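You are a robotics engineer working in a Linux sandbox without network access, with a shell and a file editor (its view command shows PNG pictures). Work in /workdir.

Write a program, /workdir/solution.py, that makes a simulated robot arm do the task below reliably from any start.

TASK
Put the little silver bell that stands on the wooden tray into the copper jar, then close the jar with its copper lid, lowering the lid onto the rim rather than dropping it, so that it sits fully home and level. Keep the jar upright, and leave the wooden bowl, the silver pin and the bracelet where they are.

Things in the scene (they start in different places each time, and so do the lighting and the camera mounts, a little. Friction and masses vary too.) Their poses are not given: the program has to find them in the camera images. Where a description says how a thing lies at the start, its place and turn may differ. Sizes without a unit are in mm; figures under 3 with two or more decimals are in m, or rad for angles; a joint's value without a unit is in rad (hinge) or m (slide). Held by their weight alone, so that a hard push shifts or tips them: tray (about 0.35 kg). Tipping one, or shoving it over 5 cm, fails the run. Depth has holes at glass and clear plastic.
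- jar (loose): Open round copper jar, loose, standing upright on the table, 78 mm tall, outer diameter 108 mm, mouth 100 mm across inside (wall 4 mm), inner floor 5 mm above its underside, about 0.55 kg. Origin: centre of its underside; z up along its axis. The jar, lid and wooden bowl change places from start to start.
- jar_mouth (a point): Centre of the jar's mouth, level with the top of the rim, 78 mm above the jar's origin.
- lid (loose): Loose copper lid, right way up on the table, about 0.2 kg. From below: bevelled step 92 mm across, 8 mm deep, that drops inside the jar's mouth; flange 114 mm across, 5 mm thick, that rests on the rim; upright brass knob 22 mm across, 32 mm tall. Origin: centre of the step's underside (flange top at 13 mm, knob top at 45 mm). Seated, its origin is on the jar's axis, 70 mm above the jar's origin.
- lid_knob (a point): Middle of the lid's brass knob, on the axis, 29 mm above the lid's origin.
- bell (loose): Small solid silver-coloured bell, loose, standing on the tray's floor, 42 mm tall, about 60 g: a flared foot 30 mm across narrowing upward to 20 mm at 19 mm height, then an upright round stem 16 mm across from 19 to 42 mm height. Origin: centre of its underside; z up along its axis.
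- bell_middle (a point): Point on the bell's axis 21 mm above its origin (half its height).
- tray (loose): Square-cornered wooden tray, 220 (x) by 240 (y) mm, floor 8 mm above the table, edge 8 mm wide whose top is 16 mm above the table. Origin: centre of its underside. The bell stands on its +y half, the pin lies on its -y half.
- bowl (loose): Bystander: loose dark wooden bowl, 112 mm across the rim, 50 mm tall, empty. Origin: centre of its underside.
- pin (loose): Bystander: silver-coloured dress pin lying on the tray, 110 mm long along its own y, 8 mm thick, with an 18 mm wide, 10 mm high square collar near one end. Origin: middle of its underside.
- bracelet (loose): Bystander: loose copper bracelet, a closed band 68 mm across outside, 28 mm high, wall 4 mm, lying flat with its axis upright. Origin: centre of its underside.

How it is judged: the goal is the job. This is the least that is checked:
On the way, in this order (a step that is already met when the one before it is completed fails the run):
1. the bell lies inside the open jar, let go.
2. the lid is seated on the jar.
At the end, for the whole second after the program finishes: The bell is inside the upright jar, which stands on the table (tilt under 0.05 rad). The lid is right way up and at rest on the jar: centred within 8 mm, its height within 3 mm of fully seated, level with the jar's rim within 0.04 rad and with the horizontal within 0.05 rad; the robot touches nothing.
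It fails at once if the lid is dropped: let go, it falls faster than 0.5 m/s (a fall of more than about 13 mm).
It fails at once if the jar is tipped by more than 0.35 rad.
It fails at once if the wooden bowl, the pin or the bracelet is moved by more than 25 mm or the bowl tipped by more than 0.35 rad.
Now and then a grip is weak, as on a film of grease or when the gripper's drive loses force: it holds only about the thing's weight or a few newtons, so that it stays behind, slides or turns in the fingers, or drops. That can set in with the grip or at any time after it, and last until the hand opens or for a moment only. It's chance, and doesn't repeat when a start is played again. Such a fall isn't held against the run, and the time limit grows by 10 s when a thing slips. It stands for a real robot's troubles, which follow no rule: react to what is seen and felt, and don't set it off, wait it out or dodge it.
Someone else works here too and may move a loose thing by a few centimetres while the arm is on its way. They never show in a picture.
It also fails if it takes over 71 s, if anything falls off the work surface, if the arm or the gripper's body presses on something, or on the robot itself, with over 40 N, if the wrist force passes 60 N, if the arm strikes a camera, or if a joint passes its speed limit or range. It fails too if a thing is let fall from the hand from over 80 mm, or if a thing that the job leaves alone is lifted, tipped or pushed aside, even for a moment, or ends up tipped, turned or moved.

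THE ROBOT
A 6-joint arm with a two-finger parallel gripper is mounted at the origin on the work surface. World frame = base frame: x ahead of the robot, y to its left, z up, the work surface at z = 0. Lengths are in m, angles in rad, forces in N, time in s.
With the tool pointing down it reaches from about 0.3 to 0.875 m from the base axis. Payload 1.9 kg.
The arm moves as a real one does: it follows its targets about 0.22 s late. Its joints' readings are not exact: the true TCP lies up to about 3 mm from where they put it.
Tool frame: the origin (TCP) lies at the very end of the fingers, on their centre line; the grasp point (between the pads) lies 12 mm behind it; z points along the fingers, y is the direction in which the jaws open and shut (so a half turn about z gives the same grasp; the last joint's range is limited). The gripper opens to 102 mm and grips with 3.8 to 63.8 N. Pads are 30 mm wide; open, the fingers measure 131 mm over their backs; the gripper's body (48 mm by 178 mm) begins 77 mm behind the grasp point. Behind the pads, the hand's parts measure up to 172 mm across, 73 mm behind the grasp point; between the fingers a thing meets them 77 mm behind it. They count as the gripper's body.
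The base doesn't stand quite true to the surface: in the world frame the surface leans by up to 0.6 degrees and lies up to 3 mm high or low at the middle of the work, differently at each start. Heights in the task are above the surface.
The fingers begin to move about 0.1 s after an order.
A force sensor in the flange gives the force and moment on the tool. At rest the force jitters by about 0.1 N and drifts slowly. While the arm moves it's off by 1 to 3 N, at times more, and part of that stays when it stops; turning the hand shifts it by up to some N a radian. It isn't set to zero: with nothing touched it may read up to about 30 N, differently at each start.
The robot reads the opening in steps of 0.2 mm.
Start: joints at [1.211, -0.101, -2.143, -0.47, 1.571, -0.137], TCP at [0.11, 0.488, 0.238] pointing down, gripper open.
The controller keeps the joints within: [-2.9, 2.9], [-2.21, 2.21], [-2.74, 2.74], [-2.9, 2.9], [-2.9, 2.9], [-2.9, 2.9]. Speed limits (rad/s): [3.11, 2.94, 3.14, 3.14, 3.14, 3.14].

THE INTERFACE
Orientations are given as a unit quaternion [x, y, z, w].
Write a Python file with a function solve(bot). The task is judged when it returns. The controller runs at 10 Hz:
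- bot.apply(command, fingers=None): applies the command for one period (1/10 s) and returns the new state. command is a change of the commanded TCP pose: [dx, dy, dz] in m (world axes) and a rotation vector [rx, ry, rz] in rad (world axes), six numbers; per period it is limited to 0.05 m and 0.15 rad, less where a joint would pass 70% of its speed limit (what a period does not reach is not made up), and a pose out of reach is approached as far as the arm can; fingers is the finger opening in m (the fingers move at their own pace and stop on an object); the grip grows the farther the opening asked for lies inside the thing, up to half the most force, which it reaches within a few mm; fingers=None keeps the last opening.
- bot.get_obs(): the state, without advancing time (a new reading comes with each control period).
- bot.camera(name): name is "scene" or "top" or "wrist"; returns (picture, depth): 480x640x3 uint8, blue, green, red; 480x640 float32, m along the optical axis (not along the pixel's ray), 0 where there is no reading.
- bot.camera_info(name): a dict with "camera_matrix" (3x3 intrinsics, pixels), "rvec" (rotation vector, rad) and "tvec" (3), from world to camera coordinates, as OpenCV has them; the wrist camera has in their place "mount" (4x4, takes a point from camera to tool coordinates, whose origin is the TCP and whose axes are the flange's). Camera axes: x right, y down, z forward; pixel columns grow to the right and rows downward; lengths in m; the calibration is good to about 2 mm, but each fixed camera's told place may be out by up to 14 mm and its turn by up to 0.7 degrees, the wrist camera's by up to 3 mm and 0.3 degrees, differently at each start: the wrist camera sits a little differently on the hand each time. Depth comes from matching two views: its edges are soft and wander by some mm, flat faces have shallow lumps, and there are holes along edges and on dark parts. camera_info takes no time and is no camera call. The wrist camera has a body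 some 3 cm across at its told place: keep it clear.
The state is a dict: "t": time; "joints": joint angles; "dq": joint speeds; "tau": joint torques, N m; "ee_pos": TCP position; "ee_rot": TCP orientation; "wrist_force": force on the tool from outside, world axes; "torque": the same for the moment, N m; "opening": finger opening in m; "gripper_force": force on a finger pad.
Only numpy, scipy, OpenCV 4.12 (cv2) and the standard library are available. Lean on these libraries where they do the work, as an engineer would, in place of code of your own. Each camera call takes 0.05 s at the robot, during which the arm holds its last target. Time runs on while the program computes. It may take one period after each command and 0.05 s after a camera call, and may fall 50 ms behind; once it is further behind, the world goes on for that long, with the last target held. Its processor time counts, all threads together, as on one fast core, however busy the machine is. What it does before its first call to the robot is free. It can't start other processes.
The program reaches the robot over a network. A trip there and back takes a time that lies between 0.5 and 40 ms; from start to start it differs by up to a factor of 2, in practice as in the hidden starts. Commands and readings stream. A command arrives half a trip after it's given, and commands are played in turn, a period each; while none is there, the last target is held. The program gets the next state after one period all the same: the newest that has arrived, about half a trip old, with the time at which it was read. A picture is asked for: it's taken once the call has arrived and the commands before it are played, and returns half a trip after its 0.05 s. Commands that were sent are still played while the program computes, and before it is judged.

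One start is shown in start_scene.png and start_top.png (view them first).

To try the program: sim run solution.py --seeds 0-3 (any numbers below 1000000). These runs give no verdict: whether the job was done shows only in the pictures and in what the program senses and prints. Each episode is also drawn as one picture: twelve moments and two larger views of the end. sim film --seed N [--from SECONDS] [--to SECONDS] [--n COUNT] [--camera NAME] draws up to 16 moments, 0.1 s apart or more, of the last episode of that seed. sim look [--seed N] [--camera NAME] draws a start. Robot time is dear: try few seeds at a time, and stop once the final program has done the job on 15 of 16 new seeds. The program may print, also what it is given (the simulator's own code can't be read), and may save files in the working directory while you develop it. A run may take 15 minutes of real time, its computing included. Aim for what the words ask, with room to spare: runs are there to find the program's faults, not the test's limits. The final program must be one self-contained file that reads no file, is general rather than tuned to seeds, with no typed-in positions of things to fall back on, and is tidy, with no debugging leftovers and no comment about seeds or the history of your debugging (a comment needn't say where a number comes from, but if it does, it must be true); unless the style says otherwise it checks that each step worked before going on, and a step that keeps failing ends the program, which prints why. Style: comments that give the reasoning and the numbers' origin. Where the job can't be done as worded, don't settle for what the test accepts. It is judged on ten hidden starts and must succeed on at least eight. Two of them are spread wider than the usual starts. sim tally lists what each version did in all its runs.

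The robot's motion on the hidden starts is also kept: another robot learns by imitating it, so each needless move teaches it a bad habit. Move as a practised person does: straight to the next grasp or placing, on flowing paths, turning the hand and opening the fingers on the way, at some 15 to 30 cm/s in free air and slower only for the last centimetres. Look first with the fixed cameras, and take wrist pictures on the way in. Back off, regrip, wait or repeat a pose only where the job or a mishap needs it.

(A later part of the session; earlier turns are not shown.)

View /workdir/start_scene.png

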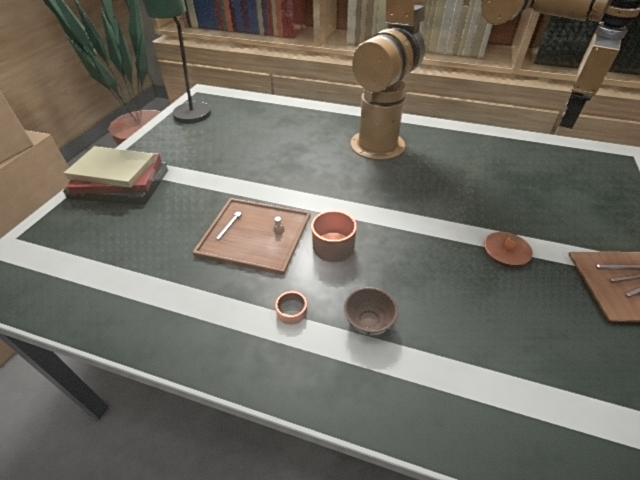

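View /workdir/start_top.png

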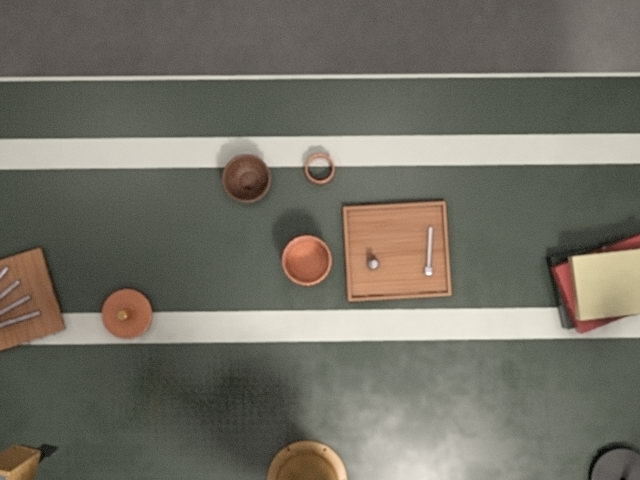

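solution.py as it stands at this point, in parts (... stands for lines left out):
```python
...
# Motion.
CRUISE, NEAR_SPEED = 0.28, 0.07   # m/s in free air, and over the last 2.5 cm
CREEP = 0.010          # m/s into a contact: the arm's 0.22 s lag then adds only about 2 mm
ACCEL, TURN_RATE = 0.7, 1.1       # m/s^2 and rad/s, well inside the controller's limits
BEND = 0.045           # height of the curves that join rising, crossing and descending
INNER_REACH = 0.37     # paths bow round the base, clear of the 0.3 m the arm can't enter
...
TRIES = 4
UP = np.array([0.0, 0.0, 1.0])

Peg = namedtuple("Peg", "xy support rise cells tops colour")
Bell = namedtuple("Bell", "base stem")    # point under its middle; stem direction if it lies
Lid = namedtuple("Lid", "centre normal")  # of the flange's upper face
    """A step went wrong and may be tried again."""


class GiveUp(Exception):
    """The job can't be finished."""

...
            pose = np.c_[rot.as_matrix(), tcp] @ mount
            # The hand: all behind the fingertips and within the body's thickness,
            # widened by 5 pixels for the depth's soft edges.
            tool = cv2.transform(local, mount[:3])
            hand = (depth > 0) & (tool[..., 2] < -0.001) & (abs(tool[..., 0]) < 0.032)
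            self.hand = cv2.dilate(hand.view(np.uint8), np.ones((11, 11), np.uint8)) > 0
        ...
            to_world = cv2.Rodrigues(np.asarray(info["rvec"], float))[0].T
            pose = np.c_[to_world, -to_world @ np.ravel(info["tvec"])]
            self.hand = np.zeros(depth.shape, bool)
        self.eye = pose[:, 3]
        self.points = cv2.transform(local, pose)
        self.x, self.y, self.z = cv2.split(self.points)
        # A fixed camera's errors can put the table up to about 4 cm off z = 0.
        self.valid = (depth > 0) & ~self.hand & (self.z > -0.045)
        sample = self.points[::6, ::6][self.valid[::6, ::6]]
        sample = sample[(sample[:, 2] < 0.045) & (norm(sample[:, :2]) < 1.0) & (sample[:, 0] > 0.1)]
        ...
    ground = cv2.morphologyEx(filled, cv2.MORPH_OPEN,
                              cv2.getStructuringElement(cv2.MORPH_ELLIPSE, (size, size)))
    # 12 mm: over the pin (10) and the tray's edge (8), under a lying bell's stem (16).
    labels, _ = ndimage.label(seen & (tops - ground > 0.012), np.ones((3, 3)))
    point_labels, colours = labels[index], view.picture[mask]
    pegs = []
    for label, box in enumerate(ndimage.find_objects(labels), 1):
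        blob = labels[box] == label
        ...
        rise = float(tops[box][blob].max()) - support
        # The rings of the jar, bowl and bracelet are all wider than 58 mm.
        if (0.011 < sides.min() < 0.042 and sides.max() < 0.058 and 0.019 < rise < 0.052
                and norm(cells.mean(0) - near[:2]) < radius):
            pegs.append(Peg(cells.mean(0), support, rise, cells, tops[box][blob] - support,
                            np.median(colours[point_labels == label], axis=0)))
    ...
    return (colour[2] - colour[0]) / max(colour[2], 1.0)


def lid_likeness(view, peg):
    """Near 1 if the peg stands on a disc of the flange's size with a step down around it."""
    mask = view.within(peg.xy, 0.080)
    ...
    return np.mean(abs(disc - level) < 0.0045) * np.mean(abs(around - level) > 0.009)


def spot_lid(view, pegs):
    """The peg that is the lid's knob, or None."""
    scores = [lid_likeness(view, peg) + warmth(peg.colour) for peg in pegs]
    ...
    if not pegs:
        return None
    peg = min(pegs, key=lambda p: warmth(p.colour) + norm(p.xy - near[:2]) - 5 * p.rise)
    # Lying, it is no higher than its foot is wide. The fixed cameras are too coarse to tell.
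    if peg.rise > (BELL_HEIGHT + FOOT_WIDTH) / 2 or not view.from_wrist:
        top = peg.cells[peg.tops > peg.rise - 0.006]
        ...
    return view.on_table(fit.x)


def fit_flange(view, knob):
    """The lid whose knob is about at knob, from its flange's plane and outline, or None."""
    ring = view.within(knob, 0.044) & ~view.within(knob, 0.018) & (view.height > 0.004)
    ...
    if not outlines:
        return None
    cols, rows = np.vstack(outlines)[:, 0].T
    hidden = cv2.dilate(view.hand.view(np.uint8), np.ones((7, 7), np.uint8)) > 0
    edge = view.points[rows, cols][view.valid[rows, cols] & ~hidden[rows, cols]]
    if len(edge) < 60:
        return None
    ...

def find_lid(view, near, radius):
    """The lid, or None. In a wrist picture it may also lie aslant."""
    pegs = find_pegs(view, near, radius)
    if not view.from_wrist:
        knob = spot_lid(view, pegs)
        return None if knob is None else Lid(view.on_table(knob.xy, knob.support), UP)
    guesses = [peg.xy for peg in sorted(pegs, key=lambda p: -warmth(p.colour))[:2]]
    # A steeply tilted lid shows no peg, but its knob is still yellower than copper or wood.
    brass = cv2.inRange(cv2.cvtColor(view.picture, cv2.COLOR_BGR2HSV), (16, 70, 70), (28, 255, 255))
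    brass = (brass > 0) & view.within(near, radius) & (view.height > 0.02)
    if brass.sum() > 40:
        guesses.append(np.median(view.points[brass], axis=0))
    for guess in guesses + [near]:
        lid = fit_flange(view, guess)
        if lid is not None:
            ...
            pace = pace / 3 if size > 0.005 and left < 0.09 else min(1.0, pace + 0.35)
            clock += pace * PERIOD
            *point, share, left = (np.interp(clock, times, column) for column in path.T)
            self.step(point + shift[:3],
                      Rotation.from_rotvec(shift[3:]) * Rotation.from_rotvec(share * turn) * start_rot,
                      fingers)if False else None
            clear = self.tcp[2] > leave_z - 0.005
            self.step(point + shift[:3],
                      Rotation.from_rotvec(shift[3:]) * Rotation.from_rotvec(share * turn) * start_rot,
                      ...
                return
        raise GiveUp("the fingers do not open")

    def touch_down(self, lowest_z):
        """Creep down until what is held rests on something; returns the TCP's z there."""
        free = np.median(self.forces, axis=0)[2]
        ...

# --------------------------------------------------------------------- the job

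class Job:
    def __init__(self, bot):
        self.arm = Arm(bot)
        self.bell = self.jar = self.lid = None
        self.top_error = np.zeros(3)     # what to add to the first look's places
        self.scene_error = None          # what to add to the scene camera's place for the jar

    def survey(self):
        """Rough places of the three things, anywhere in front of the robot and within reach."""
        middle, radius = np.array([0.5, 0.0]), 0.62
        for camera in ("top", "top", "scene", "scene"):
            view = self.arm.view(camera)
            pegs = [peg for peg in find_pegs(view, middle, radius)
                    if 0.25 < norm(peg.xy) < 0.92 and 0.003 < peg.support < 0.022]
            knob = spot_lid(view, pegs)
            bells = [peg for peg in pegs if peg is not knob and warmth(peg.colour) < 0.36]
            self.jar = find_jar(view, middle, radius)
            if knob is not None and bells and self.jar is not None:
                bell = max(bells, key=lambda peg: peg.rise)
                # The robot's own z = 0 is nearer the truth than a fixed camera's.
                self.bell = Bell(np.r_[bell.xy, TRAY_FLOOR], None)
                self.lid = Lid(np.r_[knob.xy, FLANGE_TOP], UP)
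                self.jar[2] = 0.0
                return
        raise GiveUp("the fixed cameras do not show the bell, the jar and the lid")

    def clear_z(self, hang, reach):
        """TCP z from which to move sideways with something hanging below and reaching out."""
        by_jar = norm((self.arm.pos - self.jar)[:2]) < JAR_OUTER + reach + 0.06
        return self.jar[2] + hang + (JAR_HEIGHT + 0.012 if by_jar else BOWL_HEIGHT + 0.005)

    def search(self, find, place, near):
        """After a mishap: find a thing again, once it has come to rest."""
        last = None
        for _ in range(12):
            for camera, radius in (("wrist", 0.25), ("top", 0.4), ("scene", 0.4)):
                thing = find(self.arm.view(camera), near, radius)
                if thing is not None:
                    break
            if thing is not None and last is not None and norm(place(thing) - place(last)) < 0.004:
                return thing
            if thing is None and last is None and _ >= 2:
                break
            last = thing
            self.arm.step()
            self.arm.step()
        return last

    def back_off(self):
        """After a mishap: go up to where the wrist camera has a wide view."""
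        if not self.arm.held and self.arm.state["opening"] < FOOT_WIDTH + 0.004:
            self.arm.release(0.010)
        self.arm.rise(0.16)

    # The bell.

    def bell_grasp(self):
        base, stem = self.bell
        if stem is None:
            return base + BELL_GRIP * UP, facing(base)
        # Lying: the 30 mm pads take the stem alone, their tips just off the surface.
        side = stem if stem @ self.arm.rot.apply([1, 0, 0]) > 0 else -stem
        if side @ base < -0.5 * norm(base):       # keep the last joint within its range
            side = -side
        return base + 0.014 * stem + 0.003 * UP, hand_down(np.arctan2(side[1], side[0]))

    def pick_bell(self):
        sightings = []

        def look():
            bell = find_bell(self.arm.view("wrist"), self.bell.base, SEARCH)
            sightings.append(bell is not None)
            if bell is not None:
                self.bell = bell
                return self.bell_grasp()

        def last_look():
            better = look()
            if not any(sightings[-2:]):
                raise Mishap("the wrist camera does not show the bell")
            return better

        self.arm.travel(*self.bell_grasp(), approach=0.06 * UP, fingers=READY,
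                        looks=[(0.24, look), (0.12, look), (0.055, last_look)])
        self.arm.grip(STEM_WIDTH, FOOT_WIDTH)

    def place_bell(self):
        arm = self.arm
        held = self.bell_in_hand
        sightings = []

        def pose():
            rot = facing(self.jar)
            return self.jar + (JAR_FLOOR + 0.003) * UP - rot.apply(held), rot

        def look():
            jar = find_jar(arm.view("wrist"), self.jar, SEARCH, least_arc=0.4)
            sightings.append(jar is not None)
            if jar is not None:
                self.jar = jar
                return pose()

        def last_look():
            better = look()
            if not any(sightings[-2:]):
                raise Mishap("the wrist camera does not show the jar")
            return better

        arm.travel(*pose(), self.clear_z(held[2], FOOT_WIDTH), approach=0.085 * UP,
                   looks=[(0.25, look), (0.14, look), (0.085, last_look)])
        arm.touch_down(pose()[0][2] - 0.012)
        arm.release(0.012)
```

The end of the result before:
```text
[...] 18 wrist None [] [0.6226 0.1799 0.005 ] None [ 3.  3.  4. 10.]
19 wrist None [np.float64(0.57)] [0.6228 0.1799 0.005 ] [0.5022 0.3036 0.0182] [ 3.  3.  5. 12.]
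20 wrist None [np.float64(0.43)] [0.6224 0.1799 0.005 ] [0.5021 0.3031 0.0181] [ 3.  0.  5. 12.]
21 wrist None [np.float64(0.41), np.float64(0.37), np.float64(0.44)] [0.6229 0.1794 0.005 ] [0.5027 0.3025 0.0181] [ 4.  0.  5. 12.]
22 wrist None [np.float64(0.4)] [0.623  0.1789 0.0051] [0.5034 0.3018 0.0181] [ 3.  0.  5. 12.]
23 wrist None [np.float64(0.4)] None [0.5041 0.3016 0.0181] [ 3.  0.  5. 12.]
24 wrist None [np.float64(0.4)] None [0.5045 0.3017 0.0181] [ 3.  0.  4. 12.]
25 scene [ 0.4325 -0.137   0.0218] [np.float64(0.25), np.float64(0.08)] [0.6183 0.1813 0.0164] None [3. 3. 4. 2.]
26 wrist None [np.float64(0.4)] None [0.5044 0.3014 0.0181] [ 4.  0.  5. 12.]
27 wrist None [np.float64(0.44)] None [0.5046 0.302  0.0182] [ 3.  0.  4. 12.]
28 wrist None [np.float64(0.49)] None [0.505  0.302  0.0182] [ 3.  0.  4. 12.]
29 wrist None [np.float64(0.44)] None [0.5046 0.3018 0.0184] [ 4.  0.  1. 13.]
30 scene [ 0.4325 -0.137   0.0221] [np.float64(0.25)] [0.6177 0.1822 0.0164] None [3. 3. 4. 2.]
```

```bash
cd /workdir; cat > ed.py <<'E'
s=open('solution.py').read()
def rep(a,b):
    global s
    assert s.count(a)==1,(s.count(a),a); s=s.replace(a,b)
def between(a,b,new):
    global s
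    i=s.index(a); j=s.index(b,i) if b else len(s); s=s[:i]+new+s[j:]
def save(): open('solution.py','w').write(s)
E
cat > e1.py <<'E'
from ed import *
between("            self.step(point + shift[:3],","            clear =","")
rep('"xy support rise cells tops colour"','"xy support rise cells tops"')
rep('''        self.eye = pose[:, 3]
''','''        self.eye = pose[:, 3]
        # Next to the hand or the picture's border, an outline may not be the thing's own.
        self.cut = cv2.dilate(self.hand.view(np.uint8), np.ones((5, 5), np.uint8),
                              borderType=cv2.BORDER_CONSTANT, borderValue=1) > 0
''')
rep("tool = cv2.transform(local, mount[:3])","tool = self.in_tool = cv2.transform(local, mount[:3])")
rep('''    hidden = cv2.dilate(view.hand.view(np.uint8), np.ones((7, 7), np.uint8)) > 0
''','')
rep("~hidden[rows","~view.cut[rows")
rep("    point_labels, colours = labels[index], view.picture[mask]\n","    cut = set(labels[index][view.cut[mask]])\n")
rep("ndimage.label(seen & (tops - ground > 0.012), np.ones((3, 3)))","ndimage.label(ndimage.binary_dilation(raised), np.ones((3, 3)))\n    labels *= raised")
rep("    labels, _ =","    raised = tops - ground > 0.012\n    labels, _ =")
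between("                and norm(cells.mean(0) - near","def lid_likeness",'''                and label not in cut and norm(cells.mean(0) - near[:2]) < radius):
            pegs.append(Peg(cells.mean(0), support, rise, cells, tops[box][blob] - support))
    return pegs


''')
between("def spot_lid","    # Lying, it is no higher",'''def on_tray(view, peg):
    """Standing on the tray's floor? Even in a corner, a good quarter of the surroundings is that."""
    height = view.height[view.within(peg.xy, 0.11)]
    return (peg.rise > 0.028 and peg.support < 0.014
            and np.mean(abs(height - TRAY_FLOOR) < 0.004) > 0.25)


def find_bell(view, near, radius, accept=lambda view, peg: True):
    """The bell, standing or lying, or None."""
    pegs = [peg for peg in find_pegs(view, near, radius)
            if peg.support < 0.02 and accept(view, peg) and lid_likeness(view, peg) < 0.4]
    if not pegs:
        return None
    peg = max(pegs, key=lambda p: p.tops.sum())   # the bulkiest: scraps of other things are thin
''')
between("        knob = spot_lid(view, pegs)\n        return None","    # A steeply",'''        knobs = [peg for peg in pegs if peg.support < 0.02 and lid_likeness(view, peg) > 0.45]
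        return Lid(view.on_table(knobs[0].xy, FLANGE_TOP), UP) if knobs else None
    guesses = [peg.xy for peg in pegs[:2]]
''')
rep('''    pegs = find_pegs(view, near, radius)
    if not view.from_wrist''','''    pegs = sorted(find_pegs(view, near, radius), key=lambda peg: -lid_likeness(view, peg))
    if not view.from_wrist''')
rep('''def fit_flange''','''def jar_holds_bell(view, jar):
    """Is there a solid patch of something over the jar's floor, away from its wall?"""
    inside = view.within(jar, JAR_INNER - 0.006) & (abs(view.height - 0.035) < 0.020)
    return cv2.erode(inside.view(np.uint8), np.ones((7, 7), np.uint8)).sum() > 20


def bell_overhang(view):
    """How far the held bell's foot reaches beyond the fingertips; 0 if it doesn't show."""
    x, y, z = view.in_tool[view.valid].T
    z = z[(abs(x) < 0.020) & (abs(y) < 0.006) & (z < BELL_HEIGHT)]
    return np.percentile(z, 90) if len(z) > 30 else 0.0


def is_seated(view, lid):
    """Level at the seated height, which it can only be with its step inside the mouth."""
    table_normal = np.r_[-view.table[:2], 1]
    return (abs(lid.centre[2] - view.on_table(lid.centre, SEATED_FLANGE)[2]) < 0.0025
            and norm(np.cross(lid.normal, table_normal)) < 0.03)


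def fit_flange''')
between("class Job:",None,'''class Job:
    def __init__(self, bot):
        self.arm = Arm(bot)
        self.bell = self.jar = self.lid = None
        self.bell_in_hand = self.lid_in_hand = None      # in the tool's frame
        self.first_views = {}
        self.scene_error = None          # wrist camera's place for the jar less the scene camera's

    def survey(self):
        """Rough places of the three things, anywhere in front of the robot.

        The scene camera is the nearer and sharper; the top one sees what is hidden from it.
        """
        middle, radius = np.array([0.55, 0.0]), 0.6
        for camera in ("top", "scene") * 3:
            view = self.first_views[camera] = self.arm.view(camera)
            bell = find_bell(view, middle, radius, on_tray)
            lid = find_lid(view, middle, radius)
            jar = find_jar(view, middle, radius)
            # The robot's own z = 0 is nearer the truth than a fixed camera's.
            if bell is not None:
                self.bell = Bell(np.r_[bell.base[:2], TRAY_FLOOR], None)
            if lid is not None:
                self.lid = Lid(np.r_[lid.centre[:2], FLANGE_TOP], UP)
            if jar is not None:
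                self.jar = np.r_[jar[:2], 0.0]
            if camera == "scene" and not any(t is None for t in (self.bell, self.lid, self.jar)):
                return
        raise GiveUp("the fixed cameras do not show the bell, the jar and the lid")

    def clear_z(self, hang, reach):
        """TCP z from which to move sideways with something hanging below and reaching out."""
        by_jar = norm((self.arm.pos - self.jar)[:2]) < JAR_OUTER + reach + 0.06
        return self.jar[2] + hang + (JAR_HEIGHT + 0.012 if by_jar else BOWL_HEIGHT + 0.005)

    def back_off(self):
        """After a mishap: go up to where the wrist camera has a wide view."""
        if not self.arm.held and self.arm.state["opening"] < FOOT_WIDTH + 0.004:
            self.arm.release(0.010)
        self.arm.rise(0.17)

    def search(self, find, name):
        """After a mishap: find a thing again once it lies still. Returns it and the view."""
        last, misses = None, 0
        for _ in range(15):
            for camera, radius in (("wrist", 0.25), ("scene", 0.45), ("top", 0.45)):
                view = self.arm.view(camera)
                thing = find(view, camera, radius)
                if thing is not None:
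                    break
            if thing is None:
                misses += 1
                if misses == 3:
                    break
            elif last is not None and norm(thing[0] - last[0]) < (0.002 if view.from_wrist else 0.006):
                return thing, view
            last = thing
            self.arm.step()
            self.arm.step()
        raise Mishap(f"no camera shows the {name} at rest")

    def measure_jar(self):
        """Place the open jar with the wrist camera, and tie the scene camera to that."""
        view = self.arm.view("wrist")
        jar = find_jar(view, self.jar, SEARCH, least_arc=0.35)
        if jar is not None:
            self.jar = jar
        rough = find_jar(self.arm.view("scene"), self.jar, SEARCH, least_arc=0.3)
        if rough is not None:
            self.scene_error = self.jar - rough
        return view

    # The bell.

    def bell_grasp(self):
        base, stem = self.bell
        if stem is None:
            return base + BELL_GRIP * UP, facing(base)
        # Lying: the 30 mm pads take the stem alone, their tips just off the surface.
        side = stem if stem @ self.arm.rot.apply([1, 0, 0]) > 0 else -stem
        if side @ base < -0.5 * norm(base):       # keep the last joint within its range
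            side = -side
        return base + 0.014 * stem + 0.003 * UP, hand_down(np.arctan2(side[1], side[0]))

    def pick_bell(self):
        arm = self.arm

        def look():
            bell = find_bell(arm.view("wrist"), self.bell.base, SEARCH)
            if bell is not None:
                self.bell = bell
                return self.bell_grasp()

        # The last look comes with the fingertips still above the bell.
        arm.travel(*self.bell_grasp(), approach=0.055 * UP, fingers=READY,
                   looks=[(0.22, look), (0.11, look), (0.045, insist(look, "bell"))])
        arm.grip(STEM_WIDTH, FOOT_WIDTH)
        # Closing has centred it between the fingers.
        self.bell_in_hand = arm.rot.inv().apply(self.bell.base - arm.pos) * [1, 0, 1]

    def place_bell(self):
        arm = self.arm

        def pose():
            rot = facing(self.jar)
            return self.jar + (JAR_FLOOR + HOVER) * UP - rot.apply(self.bell_in_hand), rot

        def look():
            view = arm.view("wrist")
            if (overhang := bell_overhang(view)) > self.bell_in_hand[2] + 0.002:
                self.bell_in_hand[2] = overhang   # it has slid down in the fingers
            jar = find_jar(view, self.jar, SEARCH, least_arc=0.35)
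            if jar is not None:
                self.jar = jar
                return pose()

        # The descent is straight from 12 mm above the rim.
        arm.travel(*pose(), self.clear_z(self.bell_in_hand[2], FOOT_WIDTH), approach=0.082 * UP,
                   looks=[(0.23, look), (0.10, insist(look, "jar"))])
        arm.touch_down()
        # The fingers flare to some 45 mm more than their opening: 12 mm keeps them off the wall.
        arm.release(0.012)

    def refind_bell(self):
        """After a mishap. True if the bell has ended up in the jar anyway."""
        def find(view, camera, radius):
            def is_new(_, peg):
                # The fixed cameras take scraps of the bracelet or pin for pegs too.
                before = self.first_views[camera]
                old = before.height[before.within(peg.xy, 0.012)].max(initial=0)
                return peg.support + peg.rise > old + 0.010 or on_tray(view, peg)

            if view.from_wrist:
                if jar_holds_bell(view, self.jar):
                    return Bell(self.jar, None)
                return find_bell(view, self.arm.pos, radius)
            return find_bell(view, self.arm.pos, radius, is_new)

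        self.measure_jar()
        try:
            self.bell, _ = self.search(find, "bell")
        except Mishap:
            # The jar's wall may hide it: the next look is from above the jar.
            self.arm.travel(self.jar + 0.2 * UP, facing(self.jar), fingers=READY)
            raise
        return norm((self.bell.base - self.jar)[:2]) < JAR_INNER

    def stow_bell(self, again):
        if again:
            self.back_off()
            if not self.arm.held and self.refind_bell():
                return
        if not self.arm.held:
            self.pick_bell()
        self.place_bell()

    # The lid.

    def lid_grasp(self):
        centre, normal = self.lid
        return centre + LID_GRIP * normal, tilt_to(normal) * facing(centre)

    def pick_lid(self, leaving_jar):
        arm = self.arm

        def look_back():
            view = self.measure_jar()
            if not jar_holds_bell(view, self.jar):
                raise BellMissing

        def look():
            lid = find_lid(arm.view("wrist"), self.lid.centre, SEARCH)
            if lid is not None:
                self.lid = lid
                return self.lid_grasp()

        looks = [(0.19, look), (0.11, look), (0.05, insist(look, "lid"))]
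        if leaving_jar:
            looks.append((-0.075, look_back))
        arm.travel(*self.lid_grasp(), self.clear_z(0.0, 0.0),
                   approach=0.06 * tilt_to(self.lid.normal).apply(UP), fingers=READY, looks=looks)
        arm.grip(KNOB_WIDTH, KNOB_WIDTH)
        self.lid_in_hand = Lid(np.array([0.0, 0.0, LID_GRIP]), -UP)

    def seat_lid(self):
        arm = self.arm

        def pose():
            rot = facing(self.jar)
            rot = tilt_to(rot.apply(self.lid_in_hand.normal)).inv() * rot
            return self.jar + (SEATED_FLANGE + HOVER) * UP - rot.apply(self.lid_in_hand.centre), rot

        def look():
            # How the lid sits in the fingers: it may have slid or turned.
            view = arm.view("wrist")
            lid = fit_flange(view, view.tcp)
            if lid is not None:
                self.lid_in_hand = Lid(*view.rot.inv().apply([lid.centre - view.tcp, lid.normal]))
            # The lid hides the jar from the wrist, so the scene camera watches for a shove.
            # It repeats to 1 or 2 mm: below 3 mm the wrist camera's place is the better one.
            rough = find_jar(arm.view("scene"), self.jar, SEARCH, least_arc=0.3)
            if lid is None or rough is None or self.scene_error is None:
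                return None
            moved = (rough + self.scene_error - self.jar) * [1, 1, 0]
            if norm(moved) > 0.003:
                self.jar = self.jar + moved
            return pose()

        # The descent is straight from where the step is 20 mm above the rim.
        arm.travel(*pose(), max(self.clear_z(LID_GRIP + FLANGE_TOP, FLANGE_RADIUS),
                                self.lid.centre[2] + 0.04),
                   approach=0.025 * UP, near_speed=0.045,
                   looks=[(0.19, look), (0.045, insist(look, "lid and the jar"))])
        # With its step on the rim the lid's middle stands 4 to 8 mm too high.
        if arm.touch_down() > pose()[0][2] - HOVER + 0.0035:
            raise Mishap("the lid came to rest too high")
        arm.release(0.024)

    def refind_lid(self):
        """After a mishap. True if the lid has ended up seated anyway."""
        self.lid, view = self.search(lambda view, _, radius: find_lid(view, self.arm.pos, radius),
                                     "lid")
        return view.from_wrist and is_seated(view, self.lid)

    def close_jar(self, again):
        arm = self.arm
        if again:
            self.back_off()
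            if arm.held:
                # From 9 cm nearer the base, the wrist camera sees the rim past the lid.
                rot = facing(self.jar)
                arm.travel(self.jar + rot.apply([-0.09, 0, 0]) + 0.17 * UP, rot, near_speed=CRUISE)
                arm.catch_up(0.004)
                self.measure_jar()
            elif self.refind_lid():
                return
        if not arm.held:
            self.pick_lid(leaving_jar=not again and arm.pos[2] < JAR_HEIGHT)
        self.seat_lid()
        arm.rise(arm.pos[2] + 0.07)               # 4 cm clear of the knob
        arm.catch_up(0.015)
        view = arm.view("wrist")
        lid = find_lid(view, self.jar, SEARCH)
        if lid is None or not is_seated(view, lid):
            raise Mishap("the lid does not sit level and fully home")


def insist(look, name):
    """A last look before closing in: it gets a second picture, but must not fail."""
    def last_look():
        goal = look() or look()
        if goal is None:
            raise Mishap(f"lost sight of the {name}")
        return goal
    return last_look


def persist(step, name):
    for attempt in range(TRIES):
        try:
            return step(attempt > 0)
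        except Mishap as mishap:
            print(f"{name}: {mishap}")
    raise GiveUp(f"{name} failed {TRIES} times")


def solve(bot):
    job = Job(bot)
    try:
        job.survey()
        for missing in (False, True):
            persist(lambda again: job.stow_bell(again or missing), "putting the bell in")
            try:
                persist(job.close_jar, "closing the jar")
            except BellMissing:
                print("the bell does not show in the jar")
                continue
            print("Done: the bell is in the jar and the lid is seated.")
            return
        raise GiveUp("the bell does not stay in the jar")
    except GiveUp as reason:
        print(f"Stopped: {reason}")
''')
rep('''class GiveUp''','''class BellMissing(Exception):
    """The look back on the way to the lid shows an empty jar."""


class GiveUp''')
between("    def touch_down","        free =",'''    def touch_down(self):
        """Creep down until what is held rests on something; returns the TCP's z there."""
        lowest_z = self.pos[2] - HOVER - 0.010    # allows for a thing sliding up in a weak grip
''')
rep("ACCEL, TURN_RATE =","HOVER = 0.003          # the creep starts this far above the expected contact\nACCEL, TURN_RATE =")
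save()
E
python3 e1.py
cat > harness.py <<'E'

# ---- development harness (not part of the solution)
import pickle as _pk
np.set_printoptions(precision=1,suppress=True,linewidth=200)
_B=[None]
def _wrap(n):
    f=globals()[n]
    def g(v,*a,**k):
        r=f(v,*a,**k)
        t=r
        if isinstance(r,tuple): t=(r[0]*1e3, None if r[1] is None else r[1]*1e3)
        elif r is not None and n not in('is_seated','jar_holds_bell'): t=np.round(r*1e3,1)
        if n=='is_seated': t=(r,round((a[0].centre[2]-v.on_table(a[0].centre)[2])*1e3,1),round(norm(np.cross(a[0].normal,np.r_[-v.table[:2],1])),3))
        _B[0].log.append(f"{_B[0].get_obs()['t']:.2f} * {n} {'W' if v.from_wrist else 'F'} {t} tcp {v.tcp*1e3}".replace('array',''))
        return r
    globals()[n]=g
for _n in('find_bell','find_jar','find_lid','fit_flange','bell_overhang','is_seated','jar_holds_bell'): _wrap(_n)
class _Bot:
    def __init__(s,b): s.b=b;s.log=[];s.pics=[];s.p=b.get_obs()['ee_pos'].copy();s.f=None;s.grips=0;s.n=0;s.slip=0
    def get_obs(s): return s.b.get_obs()
    def camera_info(s,c): return s.b.camera_info(c)
    def camera(s,c):
        a=s.b.get_obs();r=s.b.camera(c);s.pics.append((c,a,r,s.b.camera_info(c)));return r
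    def apply(s,c,f=None):
        if f==SQUEEZE and s.f!=SQUEEZE: s.grips+=1;s.n=0
        if f is not None: s.f=f
        s.n+=1
        for g,n,k in FAULTS:
            if s.grips==g and s.f==SQUEEZE:
                if s.n==n: f=s.b.get_obs()['opening']+.004
                if s.n==n+k: f=SQUEEZE
        o=s.b.apply(c,f);s.p+=c[:3]
        s.log.append(f"{o['t']:.2f} cmd {s.p*1e3} v {norm(c[:3])*1e3:.0f} tcp {o['ee_pos']*1e3} F {o['wrist_force']} op {o['opening']*1e3:.1f} g {o['gripper_force']:.1f}");return o
_solve=solve
def solve(bot):
    b=_B[0]=_Bot(bot)
    try: _solve(b)
    finally:
        n='%05d'%(abs(bot.camera_info('top')['tvec'][0])*1e7%1e5)
        print('log',n,'t',bot.get_obs()['t']);open(f'/workdir/data/{n}.log','w').write('\n'.join(b.log)+'\n')
        J=[l for l in b.log if 'find_jar W [' in l][-1:]+[l for l in b.log if '*' in l][-2:]
        print('\n'.join(l.split(' tcp')[0] for l in J))
        _pk.dump(b.pics,open(f'/workdir/data/{n}.pkl','wb'))
E
cat > dev.sh <<'E'
(cat solution.py; echo "FAULTS=${2:-[]}"; cat harness.py) > dev.py; sim run dev.py --seeds $1
E
sh dev.sh 0; cat data/*.log
```

```text
seed 0: ran (16.35 s, 0.18 s of it while the program computed)
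  peaks (forces smoothed over 0.04 s; joint_speed as a share of its limit): {'wrist_N': 9.02, 'joint_speed': 0.25}
  printed:
    Done: the bell is in the jar and the lid is seated.
    log 47057 t 14.975
    6.47 * find_jar W [621.9 178.8   4.9]
    14.97 * find_lid W (([622.8, 179.6,  87.4]), ([   1.5,   -5.8, 1000. ]))
    14.97 * is_seated W (np.True_, np.float64(82.6), np.float64(0.001))
seed 0 drawn, picture: /workdir/pics/film_8_0.png
1 run
0.05 * find_bell F (([ 450.4, -133.2,   20.7]), None) tcp [110.3 487.2 237.7]
0.11 * find_lid F (([515.7, 313.3,  27.9]), ([   0.,    0., 1000.])) tcp [110.3 487.2 237.7]
0.11 * find_jar F [636.2 184.7  13.4] tcp [110.3 487.2 237.7]
0.16 * find_bell F (([ 427. , -140. ,   23.3]), None) tcp [110.3 487.2 237.7]
0.21 * find_lid F (([495.9, 308.6,  32.1]), ([   0.,    0., 1000.])) tcp [110.3 487.2 237.7]
0.21 * find_jar F [618.5 180.5  16.3] tcp [110.3 487.2 237.7]
0.31 cmd [112.4 484.4 237.1] v 4 tcp [110.3 487.2 237.7] F [ 3.1  4.8 -8.4] op 101.9 g 0.0
0.41 cmd [118.7 476.2 235.2] v 10 tcp [110.7 486.4 237.5] F [ 2.1  5.1 -8. ] op 83.3 g 0.0
0.51 cmd [129.2 462.6 232.1] v 18 tcp [113.6 482.6 236.4] F [ 1.9  5.9 -8.8] op 60.1 g 0.0
0.61 cmd [144.2 443.7 227.8] v 24 tcp [120.2 474.3 234.7] F [ 2.3  5.8 -7.9] op 55.7 g 0.0
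0.71 cmd [161.3 422.1 223. ] v 28 tcp [130.9 461.2 232.1] F [ 1.6  5.3 -8.1] op 55.0 g 0.0
0.81 cmd [178.6 400.5 218.4] v 28 tcp [145.  444.  228.6] F [ 2.5  4.7 -8.4] op 55.0 g 0.0
0.91 cmd [195.7 378.8 213.9] v 28 tcp [161.1 424.3 224.6] F [ 3.5  4.5 -9.1] op 55.0 g 0.0
1.01 cmd [212.6 356.9 209.6] v 28 tcp [177.9 403.5 220.4] F [ 4.5  5.1 -9. ] op 55.0 g 0.0
1.11 cmd [229.2 334.7 205.5] v 28 tcp [194.9 382.1 216. ] F [ 4.7  5.2 -9.2] op 55.0 g 0.0
1.21 cmd [245.3 312.2 201.4] v 28 tcp [211.7 360.3 211.7] F [ 5.4  5.  -8.8] op 55.0 g 0.0
1.31 cmd [261.  289.4 197.5] v 28 tcp [228.2 338.2 207.5] F [ 3.7  4.9 -8.7] op 55.0 g 0.0
1.41 cmd [276.2 266.1 193.7] v 28 tcp [244.4 315.8 203.4] F [ 5.5  5.1 -8.8] op 55.0 g 0.0
1.51 cmd [290.6 242.5 190. ] v 28 tcp [260.1 293.  199.5] F [ 6.4  4.2 -8.9] op 55.0 g 0.0
1.61 cmd [304.4 218.4 186.3] v 28 tcp [275.2 269.9 195.6] F [ 6.1  4.4 -8.2] op 55.0 g 0.0
1.71 cmd [317.4 193.8 182.6] v 28 tcp [289.7 246.3 191.8] F [ 6.5  3.5 -8.6] op 55.0 g 0.0
1.81 cmd [329.6 168.9 178.9] v 28 tcp [303.6 222.3 188.1] F [ 6.2  3.4 -9. ] op 55.0 g 0.0
1.91 cmd [341.  143.6 175.3] v 28 tcp [316.7 197.8 184.4] F [ 6.8  2.4 -8.7] op 55.0 g 0.0
2.01 cmd [351.6 117.9 171.6] v 28 tcp [329.  173.  181.1] F [ 6.6  2.2 -8.2] op 55.0 g 0.0
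2.11 cmd [361.4  92.  167.8] v 28 tcp [340.7 147.8 177.7] F [ 6.7  2.6 -8.6] op 55.0 g 0.0
2.21 cmd [370.5  65.8 164. ] v 28 tcp [351.4 122.2 174. ] F [ 4.8  2.2 -8.3] op 55.0 g 0.0
2.31 cmd [379.   39.4 160.1] v 28 tcp [361.3  96.3 170.2] F [ 7.4  2.2 -7.6] op 55.0 g 0.0
2.41 cmd [386.8  12.8 156. ] v 28 tcp [370.2  70.1 166.1] F [ 7.6  1.2 -8.8] op 55.0 g 0.0
2.51 cmd [394.2 -13.9 151.8] v 28 tcp [378.1  43.8 161.6] F [ 6.3  0.2 -9.1] op 55.0 g 0.0
2.56 * find_bell W (([ 437. , -137.8,   10.2]), None) tcp [378.1  43.8 161.6]
2.66 cmd [406.2 -39.5 148.6] v 29 tcp [388.6   6.5 155.6] F [ 6.9  0.1 -8.7] op 55.0 g 0.0
2.76 cmd [415.6 -65.7 144.6] v 28 tcp [396.1 -14.1 153.2] F [ 7.8  1.4 -9.3] op 55.0 g 0.0
2.86 cmd [423.5 -91.8 138.3] v 28 tcp [405.4 -36.9 150.6] F [ 6.9 -0.  -7.9] op 55.0 g 0.0
2.96 cmd [ 430.4 -115.9  126.9] v 28 tcp [414.3 -61.7 146.1] F [ 7.  -0.4 -7.8] op 55.0 g 0.0
3.01 * find_bell W (([ 436.1, -137.3,   10.2]), None) tcp [414.3 -61.7 146.1]
3.11 cmd [ 434.4 -130.9  111.1] v 22 tcp [424.6 -96.8 134.8] F [ 8.2 -0.7 -8.7] op 55.0 g 0.0
3.21 cmd [ 436.1 -137.1   91.2] v 21 tcp [ 429.5 -113.4  126. ] F [ 6.9 -2.3 -8.2] op 55.0 g 0.0
3.31 cmd [ 436.1 -137.3   71.5] v 20 tcp [ 433.5 -126.1  112.8] F [ 7.8 -2.9 -8.4] op 55.0 g 0.0
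3.37 * find_bell W (([ 436.3, -137.5,   10.4]), None) tcp [ 433.7 -126.8  111.4]
3.47 cmd [ 436.3 -137.5   59.1] v 12 tcp [ 434.9 -135.    85.3] F [ 6.4 -1.3 -8.9] op 55.0 g 0.0
3.57 cmd [ 436.3 -137.5   51.7] v 7 tcp [ 435.5 -136.7   73.4] F [ 6.9 -2.7 -8.3] op 55.0 g 0.0
3.67 cmd [ 436.3 -137.5   44.7] v 7 tcp [ 435.9 -137.5   63.5] F [ 6.9 -2.  -8.6] op 55.0 g 0.0
3.77 cmd [ 436.3 -137.5   37.7] v 7 tcp [ 436.  -137.7   55.1] F [ 7.1 -2.3 -8.2] op 55.0 g 0.0
3.87 cmd [ 436.3 -137.5   33.1] v 5 tcp [ 436.2 -137.9   47.7] F [ 7.  -2.1 -8.6] op 55.0 g 0.0
3.97 cmd [ 436.3 -137.5   32.4] v 1 tcp [ 435.9 -137.8   41. ] F [ 6.7 -1.9 -8.8] op 55.0 g 0.0
4.07 cmd [ 436.3 -137.5   32.4] v 0 tcp [ 435.3 -137.5   36. ] F [ 6.9 -1.4 -7.9] op 55.0 g 0.0
4.17 cmd [ 436.3 -137.5   32.4] v 0 tcp [ 435.3 -137.5   34.2] F [ 6.8 -1.9 -8.5] op 55.0 g 0.0
4.27 cmd [ 436.3 -137.5   32.4] v 0 tcp [ 436.  -137.6   34. ] F [ 7.5 -1.9 -8.3] op 36.5 g 0.0
4.37 cmd [ 436.3 -137.5   32.4] v 0 tcp [ 436.5 -137.5   34. ] F [ 6.8 -1.6 -8. ] op 15.2 g 31.9
4.47 cmd [ 436.3 -137.5   32.4] v 0 tcp [ 436.8 -137.4   34. ] F [ 6.5 -2.  -6.5] op 15.2 g 31.9
4.57 cmd [ 436.3 -137.5   36. ] v 4 tcp [ 437.  -137.4   34. ] F [ 6.6 -2.3 -5.2] op 15.2 g 31.9
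4.67 cmd [ 436.3 -137.5   46.4] v 10 tcp [ 436.4 -137.1   34.1] F [  6.8  -2.4 -10.2] op 15.2 g 31.9
4.77 cmd [ 436.3 -137.5   63.9] v 18 tcp [ 435.7 -136.7   37.9] F [  6.6  -2.6 -10.4] op 15.2 g 31.9
4.87 cmd [ 436.7 -136.7   85.4] v 22 tcp [ 435.7 -136.7   48.2] F [ 7.  -2.6 -9.9] op 15.2 g 31.9
4.97 cmd [ 441.1 -129.1  102.6] v 19 tcp [ 435.9 -136.3   63.8] F [ 6.8 -2.4 -9.5] op 15.2 g 31.9
5.07 cmd [ 450.6 -112.5  116.3] v 24 tcp [ 438.8 -134.2   82.9] F [  6.8  -3.3 -10. ] op 15.2 g 31.9
5.17 cmd [463.7 -89.5 125.2] v 28 tcp [ 444.6 -126.5  100.5] F [ 5.7 -4.5 -9.1] op 15.2 g 31.9
5.27 cmd [477.5 -65.6 129.8] v 28 tcp [ 453.7 -111.7  114.3] F [ 7.4 -3.4 -8.6] op 15.2 g 31.9
5.37 cmd [491.3 -41.4 132.6] v 28 tcp [465.2 -91.7 123.8] F [ 6.9 -1.9 -8.1] op 15.2 g 31.9
5.47 cmd [505.2 -17.2 135.2] v 28 tcp [477.9 -69.  129.8] F [ 6.4 -1.2 -8.7] op 15.2 g 31.9
5.57 cmd [519.    7.  137.9] v 28 tcp [491.1 -45.4 133.8] F [ 6.6 -2.1 -8.5] op 15.2 g 31.9
5.67 cmd [532.9  31.1 140.6] v 28 tcp [504.5 -21.4 136.7] F [ 8.5 -1.  -8.1] op 15.2 g 31.9
5.77 cmd [546.8  55.3 143.2] v 28 tcp [518.2   2.7 139.5] F [ 7.3 -1.2 -9.1] op 15.2 g 31.9
5.87 cmd [560.6  79.5 145.9] v 28 tcp [532.   26.9 142.2] F [ 7.6 -1.2 -8.6] op 15.2 g 31.9
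5.92 * bell_overhang W 20.600000381469727 tcp [532.   26.9 142.2]
5.92 * find_jar W [619.8 178.9   4.8] tcp [532.   26.9 142.2]
6.02 cmd [575.1 102.8 150.9] v 28 tcp [551.   61.1 145.7] F [ 6.9  0.9 -8.9] op 15.2 g 31.9
6.12 cmd [589.4 126.7 153.4] v 28 tcp [561.7  79.9 148.3] F [ 6.6 -0.1 -9.6] op 15.2 g 31.9
6.22 cmd [603.1 150.2 151.1] v 27 tcp [575.  100.6 152.3] F [ 6.8 -1.5 -8.6] op 15.2 g 31.9
6.32 cmd [613.4 167.7 143.3] v 22 tcp [588.9 123.1 154.3] F [ 6.4  0.  -7.9] op 15.2 g 31.9
6.42 cmd [618.8 177.  129.4] v 18 tcp [601.3 144.6 151.8] F [ 5.9  1.6 -9.1] op 15.2 g 31.9
6.47 * bell_overhang W 19.5 tcp [601.3 144.6 151.8]
6.47 * find_jar W [621.9 178.8   4.9] tcp [601.3 144.6 151.8]
6.57 cmd [620.9 178.8 109.5] v 20 tcp [612.5 167.2 138.3] F [ 6.4  1.1 -9.6] op 15.2 g 31.9
6.67 cmd [621.4 178.8  85.9] v 24 tcp [617.1 174.4 127.5] F [ 7.7  1.7 -8.4] op 15.2 g 31.9
6.77 cmd [621.9 178.8  68.8] v 17 tcp [620.2 177.6 111.5] F [ 6.7  0.8 -9.2] op 15.2 g 31.9
6.87 cmd [621.9 178.8  58.6] v 10 tcp [621.8 178.8  92.5] F [ 6.9  2.1 -8.3] op 15.2 g 31.9
6.97 cmd [621.9 178.8  51.6] v 7 tcp [621.7 179.   75.5] F [ 6.5  1.1 -9.5] op 15.2 g 31.9
7.07 cmd [621.9 178.8  44.6] v 7 tcp [621.9 179.2  63.8] F [ 6.5  1.4 -9. ] op 15.2 g 31.9
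7.17 cmd [621.9 178.8  37.8] v 7 tcp [622.5 179.3  55.7] F [ 7.3  2.  -7.9] op 15.2 g 31.9
7.27 cmd [621.9 178.8  34.9] v 3 tcp [622.7 179.3  48.2] F [ 6.7  1.9 -9. ] op 15.2 g 31.9
7.37 cmd [621.9 178.8  33.9] v 1 tcp [622.2 179.3  41.6] F [ 7.   1.6 -9.2] op 15.2 g 31.9
7.47 cmd [621.9 178.8  32.9] v 1 tcp [622.  179.2  37.6] F [ 7.4  0.9 -9.4] op 15.2 g 31.9
7.57 cmd [621.9 178.8  31.9] v 1 tcp [622.2 179.3  35.8] F [ 7.5  1.6 -8.8] op 15.2 g 31.9
7.67 cmd [621.9 178.8  30.9] v 1 tcp [622.2 179.3  34.6] F [ 7.6  1.9 -9.5] op 15.2 g 31.9
7.77 cmd [621.9 178.8  29.9] v 1 tcp [622.2 179.3  33.3] F [ 7.7  1.8 -9.1] op 15.2 g 31.9
7.87 cmd [621.9 178.8  28.9] v 1 tcp [622.6 179.4  32.6] F [ 6.6  1.3 -2. ] op 15.2 g 31.9
7.97 cmd [621.9 178.8  32.6] v 4 tcp [623.3 179.5  32.6] F [5.7 1.  1. ] op 15.2 g 31.9
8.07 cmd [621.9 178.8  32.6] v 0 tcp [623.3 179.5  32.6] F [ 7.5  1.7 -5. ] op 15.2 g 31.9
8.17 cmd [621.9 178.8  32.6] v 0 tcp [622.5 179.4  32.4] F [ 7.   1.5 -8.4] op 25.2 g 0.0
8.27 cmd [621.9 178.8  36.2] v 4 tcp [622.3 179.3  32.8] F [ 7.   1.7 -8.3] op 27.0 g 0.0
8.37 cmd [621.9 178.8  46.6] v 10 tcp [621.9 179.3  34. ] F [ 7.   0.8 -8.9] op 27.2 g 0.0
8.47 cmd [621.9 178.8  64.1] v 18 tcp [621.4 179.2  38.4] F [ 6.9  1.1 -9.4] op 27.2 g 0.0
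8.57 cmd [621.9 178.8  87.8] v 24 tcp [621.3 179.2  48.8] F [ 7.5  1.3 -9.7] op 27.2 g 0.0
8.67 cmd [620.4 180.4 107.7] v 20 tcp [621.1 179.1  65.3] F [  6.6   0.7 -10.2] op 27.2 g 0.0
8.72 * find_jar W None tcp [621.1 179.1  65.3]
8.77 * find_jar F [617.9 181.4  16.3] tcp [621.4 179.3  75.3]
8.77 * jar_holds_bell W True tcp [621.1 179.1  65.3]
8.87 cmd [612.8 188.2 121.5] v 18 tcp [622.3 180.8 101.9] F [ 7.1  1.3 -8.2] op 27.2 g 0.0
8.97 cmd [598.5 203.  130. ] v 22 tcp [618.7 183.3 110.3] F [ 7.1 -0.4 -8.3] op 27.2 g 0.0
9.07 cmd [579.3 222.7 132.8] v 28 tcp [610.7 191.  119. ] F [ 7.1 -0.3 -8.4] op 45.5 g 0.0
9.17 cmd [559.9 242.7 131.6] v 28 tcp [598.2 204.7 127.2] F [ 7.8  0.8 -8.2] op 53.9 g 0.0
9.22 * fit_flange W (([501.4, 303.9,  18.1]), ([   4.4,   -5.4, 1000. ])) tcp [598.2 204.7 127.2]
9.22 * find_lid W (([501.4, 303.9,  18.1]), ([   4.4,   -5.4, 1000. ])) tcp [598.2 204.7 127.2]
9.32 cmd [543.3 260.3 130.5] v 24 tcp [573.9 229.9 131.8] F [ 6.7  2.4 -8.5] op 55.0 g 0.0
9.42 cmd [525.8 278.5 124.5] v 26 tcp [560.1 244.4 131.6] F [ 7.1  1.1 -8.1] op 55.0 g 0.0
9.52 cmd [510.8 294.  112.7] v 25 tcp [545.  260.  129.1] F [ 6.2  1.8 -8.5] op 55.0 g 0.0
9.57 * fit_flange W (([502.6, 303.9,  18.1]), ([  -1.1,   -4.3, 1000. ])) tcp [545.  260.  129.1]
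9.57 * find_lid W (([502.6, 303.9,  18.1]), ([  -1.1,   -4.3, 1000. ])) tcp [545.  260.  129.1]
9.67 cmd [503.4 302.3  96.8] v 19 tcp [523.  283.2 120.2] F [ 5.7  1.8 -7.5] op 55.0 g 0.0
9.77 cmd [502.1 304.   76.6] v 20 tcp [514.1 293.5 111.9] F [ 5.3  3.1 -7.2] op 55.0 g 0.0
9.87 cmd [502.6 303.9  58.8] v 18 tcp [508.3 300.1  98. ] F [ 5.6  2.8 -8.4] op 55.0 g 0.0
9.92 * fit_flange W (([503. , 303.3,  18.2]), ([   1.1,   -6.4, 1000. ])) tcp [508.3 300.1  98. ]
9.92 * find_lid W (([503. , 303.3,  18.2]), ([   1.1,   -6.4, 1000. ])) tcp [508.3 300.1  98. ]
10.02 cmd [503.  303.3  48. ] v 11 tcp [503.4 303.3  71.9] F [ 5.2  3.3 -9.7] op 55.0 g 0.0
10.12 cmd [503.  303.3  40.9] v 7 tcp [502.6 303.6  59.9] F [ 7.4  2.9 -8.9] op 55.0 g 0.0
10.22 cmd [503.  303.3  33.9] v 7 tcp [503.  303.7  51. ] F [ 5.8  2.3 -8.7] op 55.0 g 0.0
10.32 cmd [503.  303.3  26.9] v 7 tcp [503.3 303.9  43.4] F [ 6.2  2.  -8.1] op 55.0 g 0.0
10.42 cmd [503.  303.3  23.3] v 4 tcp [503.2 303.8  36.2] F [ 6.2  2.9 -7.8] op 55.0 g 0.0
10.52 cmd [503.  303.3  23.2] v 0 tcp [502.7 303.6  29.6] F [ 6.2  2.9 -8.7] op 55.0 g 0.0
10.62 cmd [503.  303.3  23.2] v 0 tcp [502.3 303.4  25.6] F [ 6.4  2.6 -8.1] op 55.0 g 0.0
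10.72 cmd [503.  303.3  23.2] v 0 tcp [502.6 303.6  24.7] F [ 6.6  2.5 -7.6] op 55.0 g 0.0
10.82 cmd [503.  303.3  23.2] v 0 tcp [503.2 303.8  24.8] F [ 6.2  2.6 -7.9] op 36.5 g 0.0
10.92 cmd [503.  303.3  23.2] v 0 tcp [503.4 303.9  24.8] F [ 5.8  2.4 -6.3] op 21.2 g 31.9
11.02 cmd [503.  303.3  23.2] v 0 tcp [503.5 304.   24.8] F [ 5.5  2.2 -5.2] op 21.2 g 31.9
11.12 cmd [503.  303.3  26.8] v 4 tcp [503.6 304.   24.8] F [ 5.   2.1 -4.5] op 21.2 g 31.9
11.22 cmd [503.  303.3  37.2] v 10 tcp [503.2 303.8  24.8] F [  5.7   3.1 -12. ] op 21.2 g 31.9
11.32 cmd [503.  303.3  54.7] v 18 tcp [502.2 303.4  28.2] F [  5.8   2.1 -12.4] op 21.2 g 31.9
11.42 cmd [503.  303.3  78.1] v 23 tcp [502.3 303.5  38.9] F [  6.3   1.6 -12.9] op 21.2 g 31.9
11.52 cmd [506.5 299.6  98.2] v 21 tcp [502.5 303.5  55.6] F [  6.2   2.6 -12.1] op 21.2 g 31.9
11.62 cmd [517.3 288.4 116.3] v 24 tcp [504.  302.9  75.8] F [  5.2   2.8 -11.1] op 21.2 g 31.9
11.72 cmd [533.8 271.  130.5] v 28 tcp [509.4 298.6  96. ] F [  5.8   2.9 -10.6] op 21.2 g 31.9
11.78 * fit_flange W (([510. , 297.8,  91.2]), ([   0.6,   -5.9, 1000. ])) tcp [510.2 297.9  97.6]
11.82 * find_jar F [618.3 181.5  16.4] tcp [514.8 293.5 106.8]
11.93 cmd [552.1 252.1 140.8] v 28 tcp [529.5 278.4 126.3] F [ 6.8  2.2 -9.7] op 21.2 g 31.9
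12.03 cmd [570.9 232.5 148.4] v 28 tcp [537.6 268.3 131.9] F [  5.4   2.4 -12. ] op 21.2 g 31.9
12.12 cmd [590.  212.5 152.4] v 28 tcp [552.1 253.6 139.4] F [  6.7   2.1 -11.4] op 21.2 g 31.9
12.22 cmd [606.6 195.2 150.8] v 24 tcp [570.  235.8 147.2] F [ 6.4  2.6 -9.8] op 21.2 g 31.9
12.32 cmd [617.2 184.  142.6] v 18 tcp [587.9 217.4 151.2] F [  6.5   2.6 -10. ] op 21.2 g 31.9
12.43 cmd [621.7 179.4 129.7] v 14 tcp [602.9 201.1 149.4] F [  7.9   1.9 -10. ] op 21.2 g 30.4
12.47 * fit_flange W (([602.8, 201. , 143.1]), ([  -1.5,   -6.2, 1000. ])) tcp [602.9 201.1 149.4]
12.53 * find_jar F [617.5 181.8  16.4] tcp [608.3 194.6 145.8]
12.62 cmd [622.1 178.9 121.5] v 8 tcp [616.5 183.6 132.2] F [  6.8   1.1 -11.8] op 21.2 g 30.1
12.72 cmd [622.1 178.9 117. ] v 5 tcp [619.4 181.8 128.1] F [  7.    1.7 -10.4] op 21.2 g 30.1
12.82 cmd [622.1 178.9 112.5] v 4 tcp [621.2 181.2 124. ] F [  7.4   1.5 -10.7] op 21.2 g 30.1
12.93 cmd [622.1 178.9 108. ] v 4 tcp [622.3 180.8 119.7] F [  7.2   0.9 -10.6] op 21.2 g 30.1
13.03 cmd [622.1 178.9 103.5] v 4 tcp [622.4 180.3 114.7] F [  7.1   0.6 -10.7] op 21.2 g 30.1
13.12 cmd [622.1 178.9  99.1] v 4 tcp [622.3 179.9 109.8] F [  6.8   1.3 -10.2] op 21.2 g 30.1
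13.22 cmd [622.1 178.9  97.2] v 2 tcp [622.3 179.7 105.1] F [  6.8   0.7 -10.7] op 21.2 g 30.1
13.32 cmd [622.1 178.9  96.2] v 1 tcp [622.1 179.5 101.2] F [  6.4   0.6 -10.9] op 21.2 g 30.1
13.43 cmd [622.1 178.9  95.2] v 1 tcp [622.1 179.4  98.8] F [  6.3   1.8 -10.6] op 21.2 g 30.1
13.53 cmd [622.1 178.9  94.2] v 1 tcp [622.3 179.4  97.6] F [  6.4   1.7 -10.2] op 21.2 g 30.1
13.62 cmd [622.1 178.9  93.2] v 1 tcp [622.4 179.4  96.6] F [  6.6   1.1 -10.8] op 21.2 g 30.1
13.72 cmd [622.1 178.9  92.2] v 1 tcp [622.4 179.4  95.4] F [  6.5   1.1 -10.8] op 21.2 g 30.1
13.82 cmd [622.1 178.9  91.2] v 1 tcp [622.3 179.4  94.3] F [  7.    1.4 -10.6] op 21.2 g 30.1
13.93 cmd [622.1 178.9  90.2] v 1 tcp [622.8 179.5  93.8] F [ 6.2  1.1 -5.1] op 21.2 g 30.1
14.03 cmd [622.1 178.9  93.8] v 4 tcp [623.  179.5  93.2] F [ 6.7  2.  -5.6] op 21.2 g 30.1
14.12 cmd [622.1 178.9  93.8] v 0 tcp [622.9 179.5  93. ] F [ 7.1  2.1 -7.3] op 21.2 g 30.1
14.22 cmd [622.1 178.9  93.8] v 0 tcp [622.3 179.4  93.1] F [ 6.7  2.  -8.2] op 38.2 g 0.0
14.32 cmd [622.1 178.9  97.4] v 4 tcp [622.3 179.4  93.9] F [ 7.   1.7 -8.5] op 44.4 g 0.0
14.43 cmd [622.1 178.9 107.8] v 10 tcp [621.7 179.3  94.9] F [ 6.9  1.1 -8.9] op 45.1 g 0.0
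14.53 cmd [622.1 178.9 125.3] v 17 tcp [620.9 179.1  98.9] F [ 6.7  1.4 -9. ] op 45.3 g 0.0
14.62 cmd [622.1 178.9 144.9] v 20 tcp [621.3 179.2 109.7] F [ 6.8  0.8 -9.9] op 45.3 g 0.0
14.72 cmd [622.1 178.9 157.7] v 13 tcp [622.2 179.3 125.9] F [ 6.7  0.6 -8.7] op 45.3 g 0.0
14.82 cmd [622.1 178.9 162.9] v 5 tcp [623.  179.5 142.8] F [ 6.5  1.6 -8.1] op 45.3 g 0.0
14.93 cmd [622.1 178.9 163.8] v 1 tcp [623.4 179.6 155.4] F [ 7.3  0.9 -8.7] op 45.3 g 0.0
14.97 * fit_flange W (([622.8, 179.6,  87.4]), ([   1.5,   -5.8, 1000. ])) tcp [623.4 179.6 155.4]
14.97 * find_lid W (([622.8, 179.6,  87.4]), ([   1.5,   -5.8, 1000. ])) tcp [623.4 179.6 155.4]
14.97 * is_seated W (np.True_, np.float64(82.6), np.float64(0.001)) tcp [623.4 179.6 155.4]
```

View /workdir/pics/film_8_0.png

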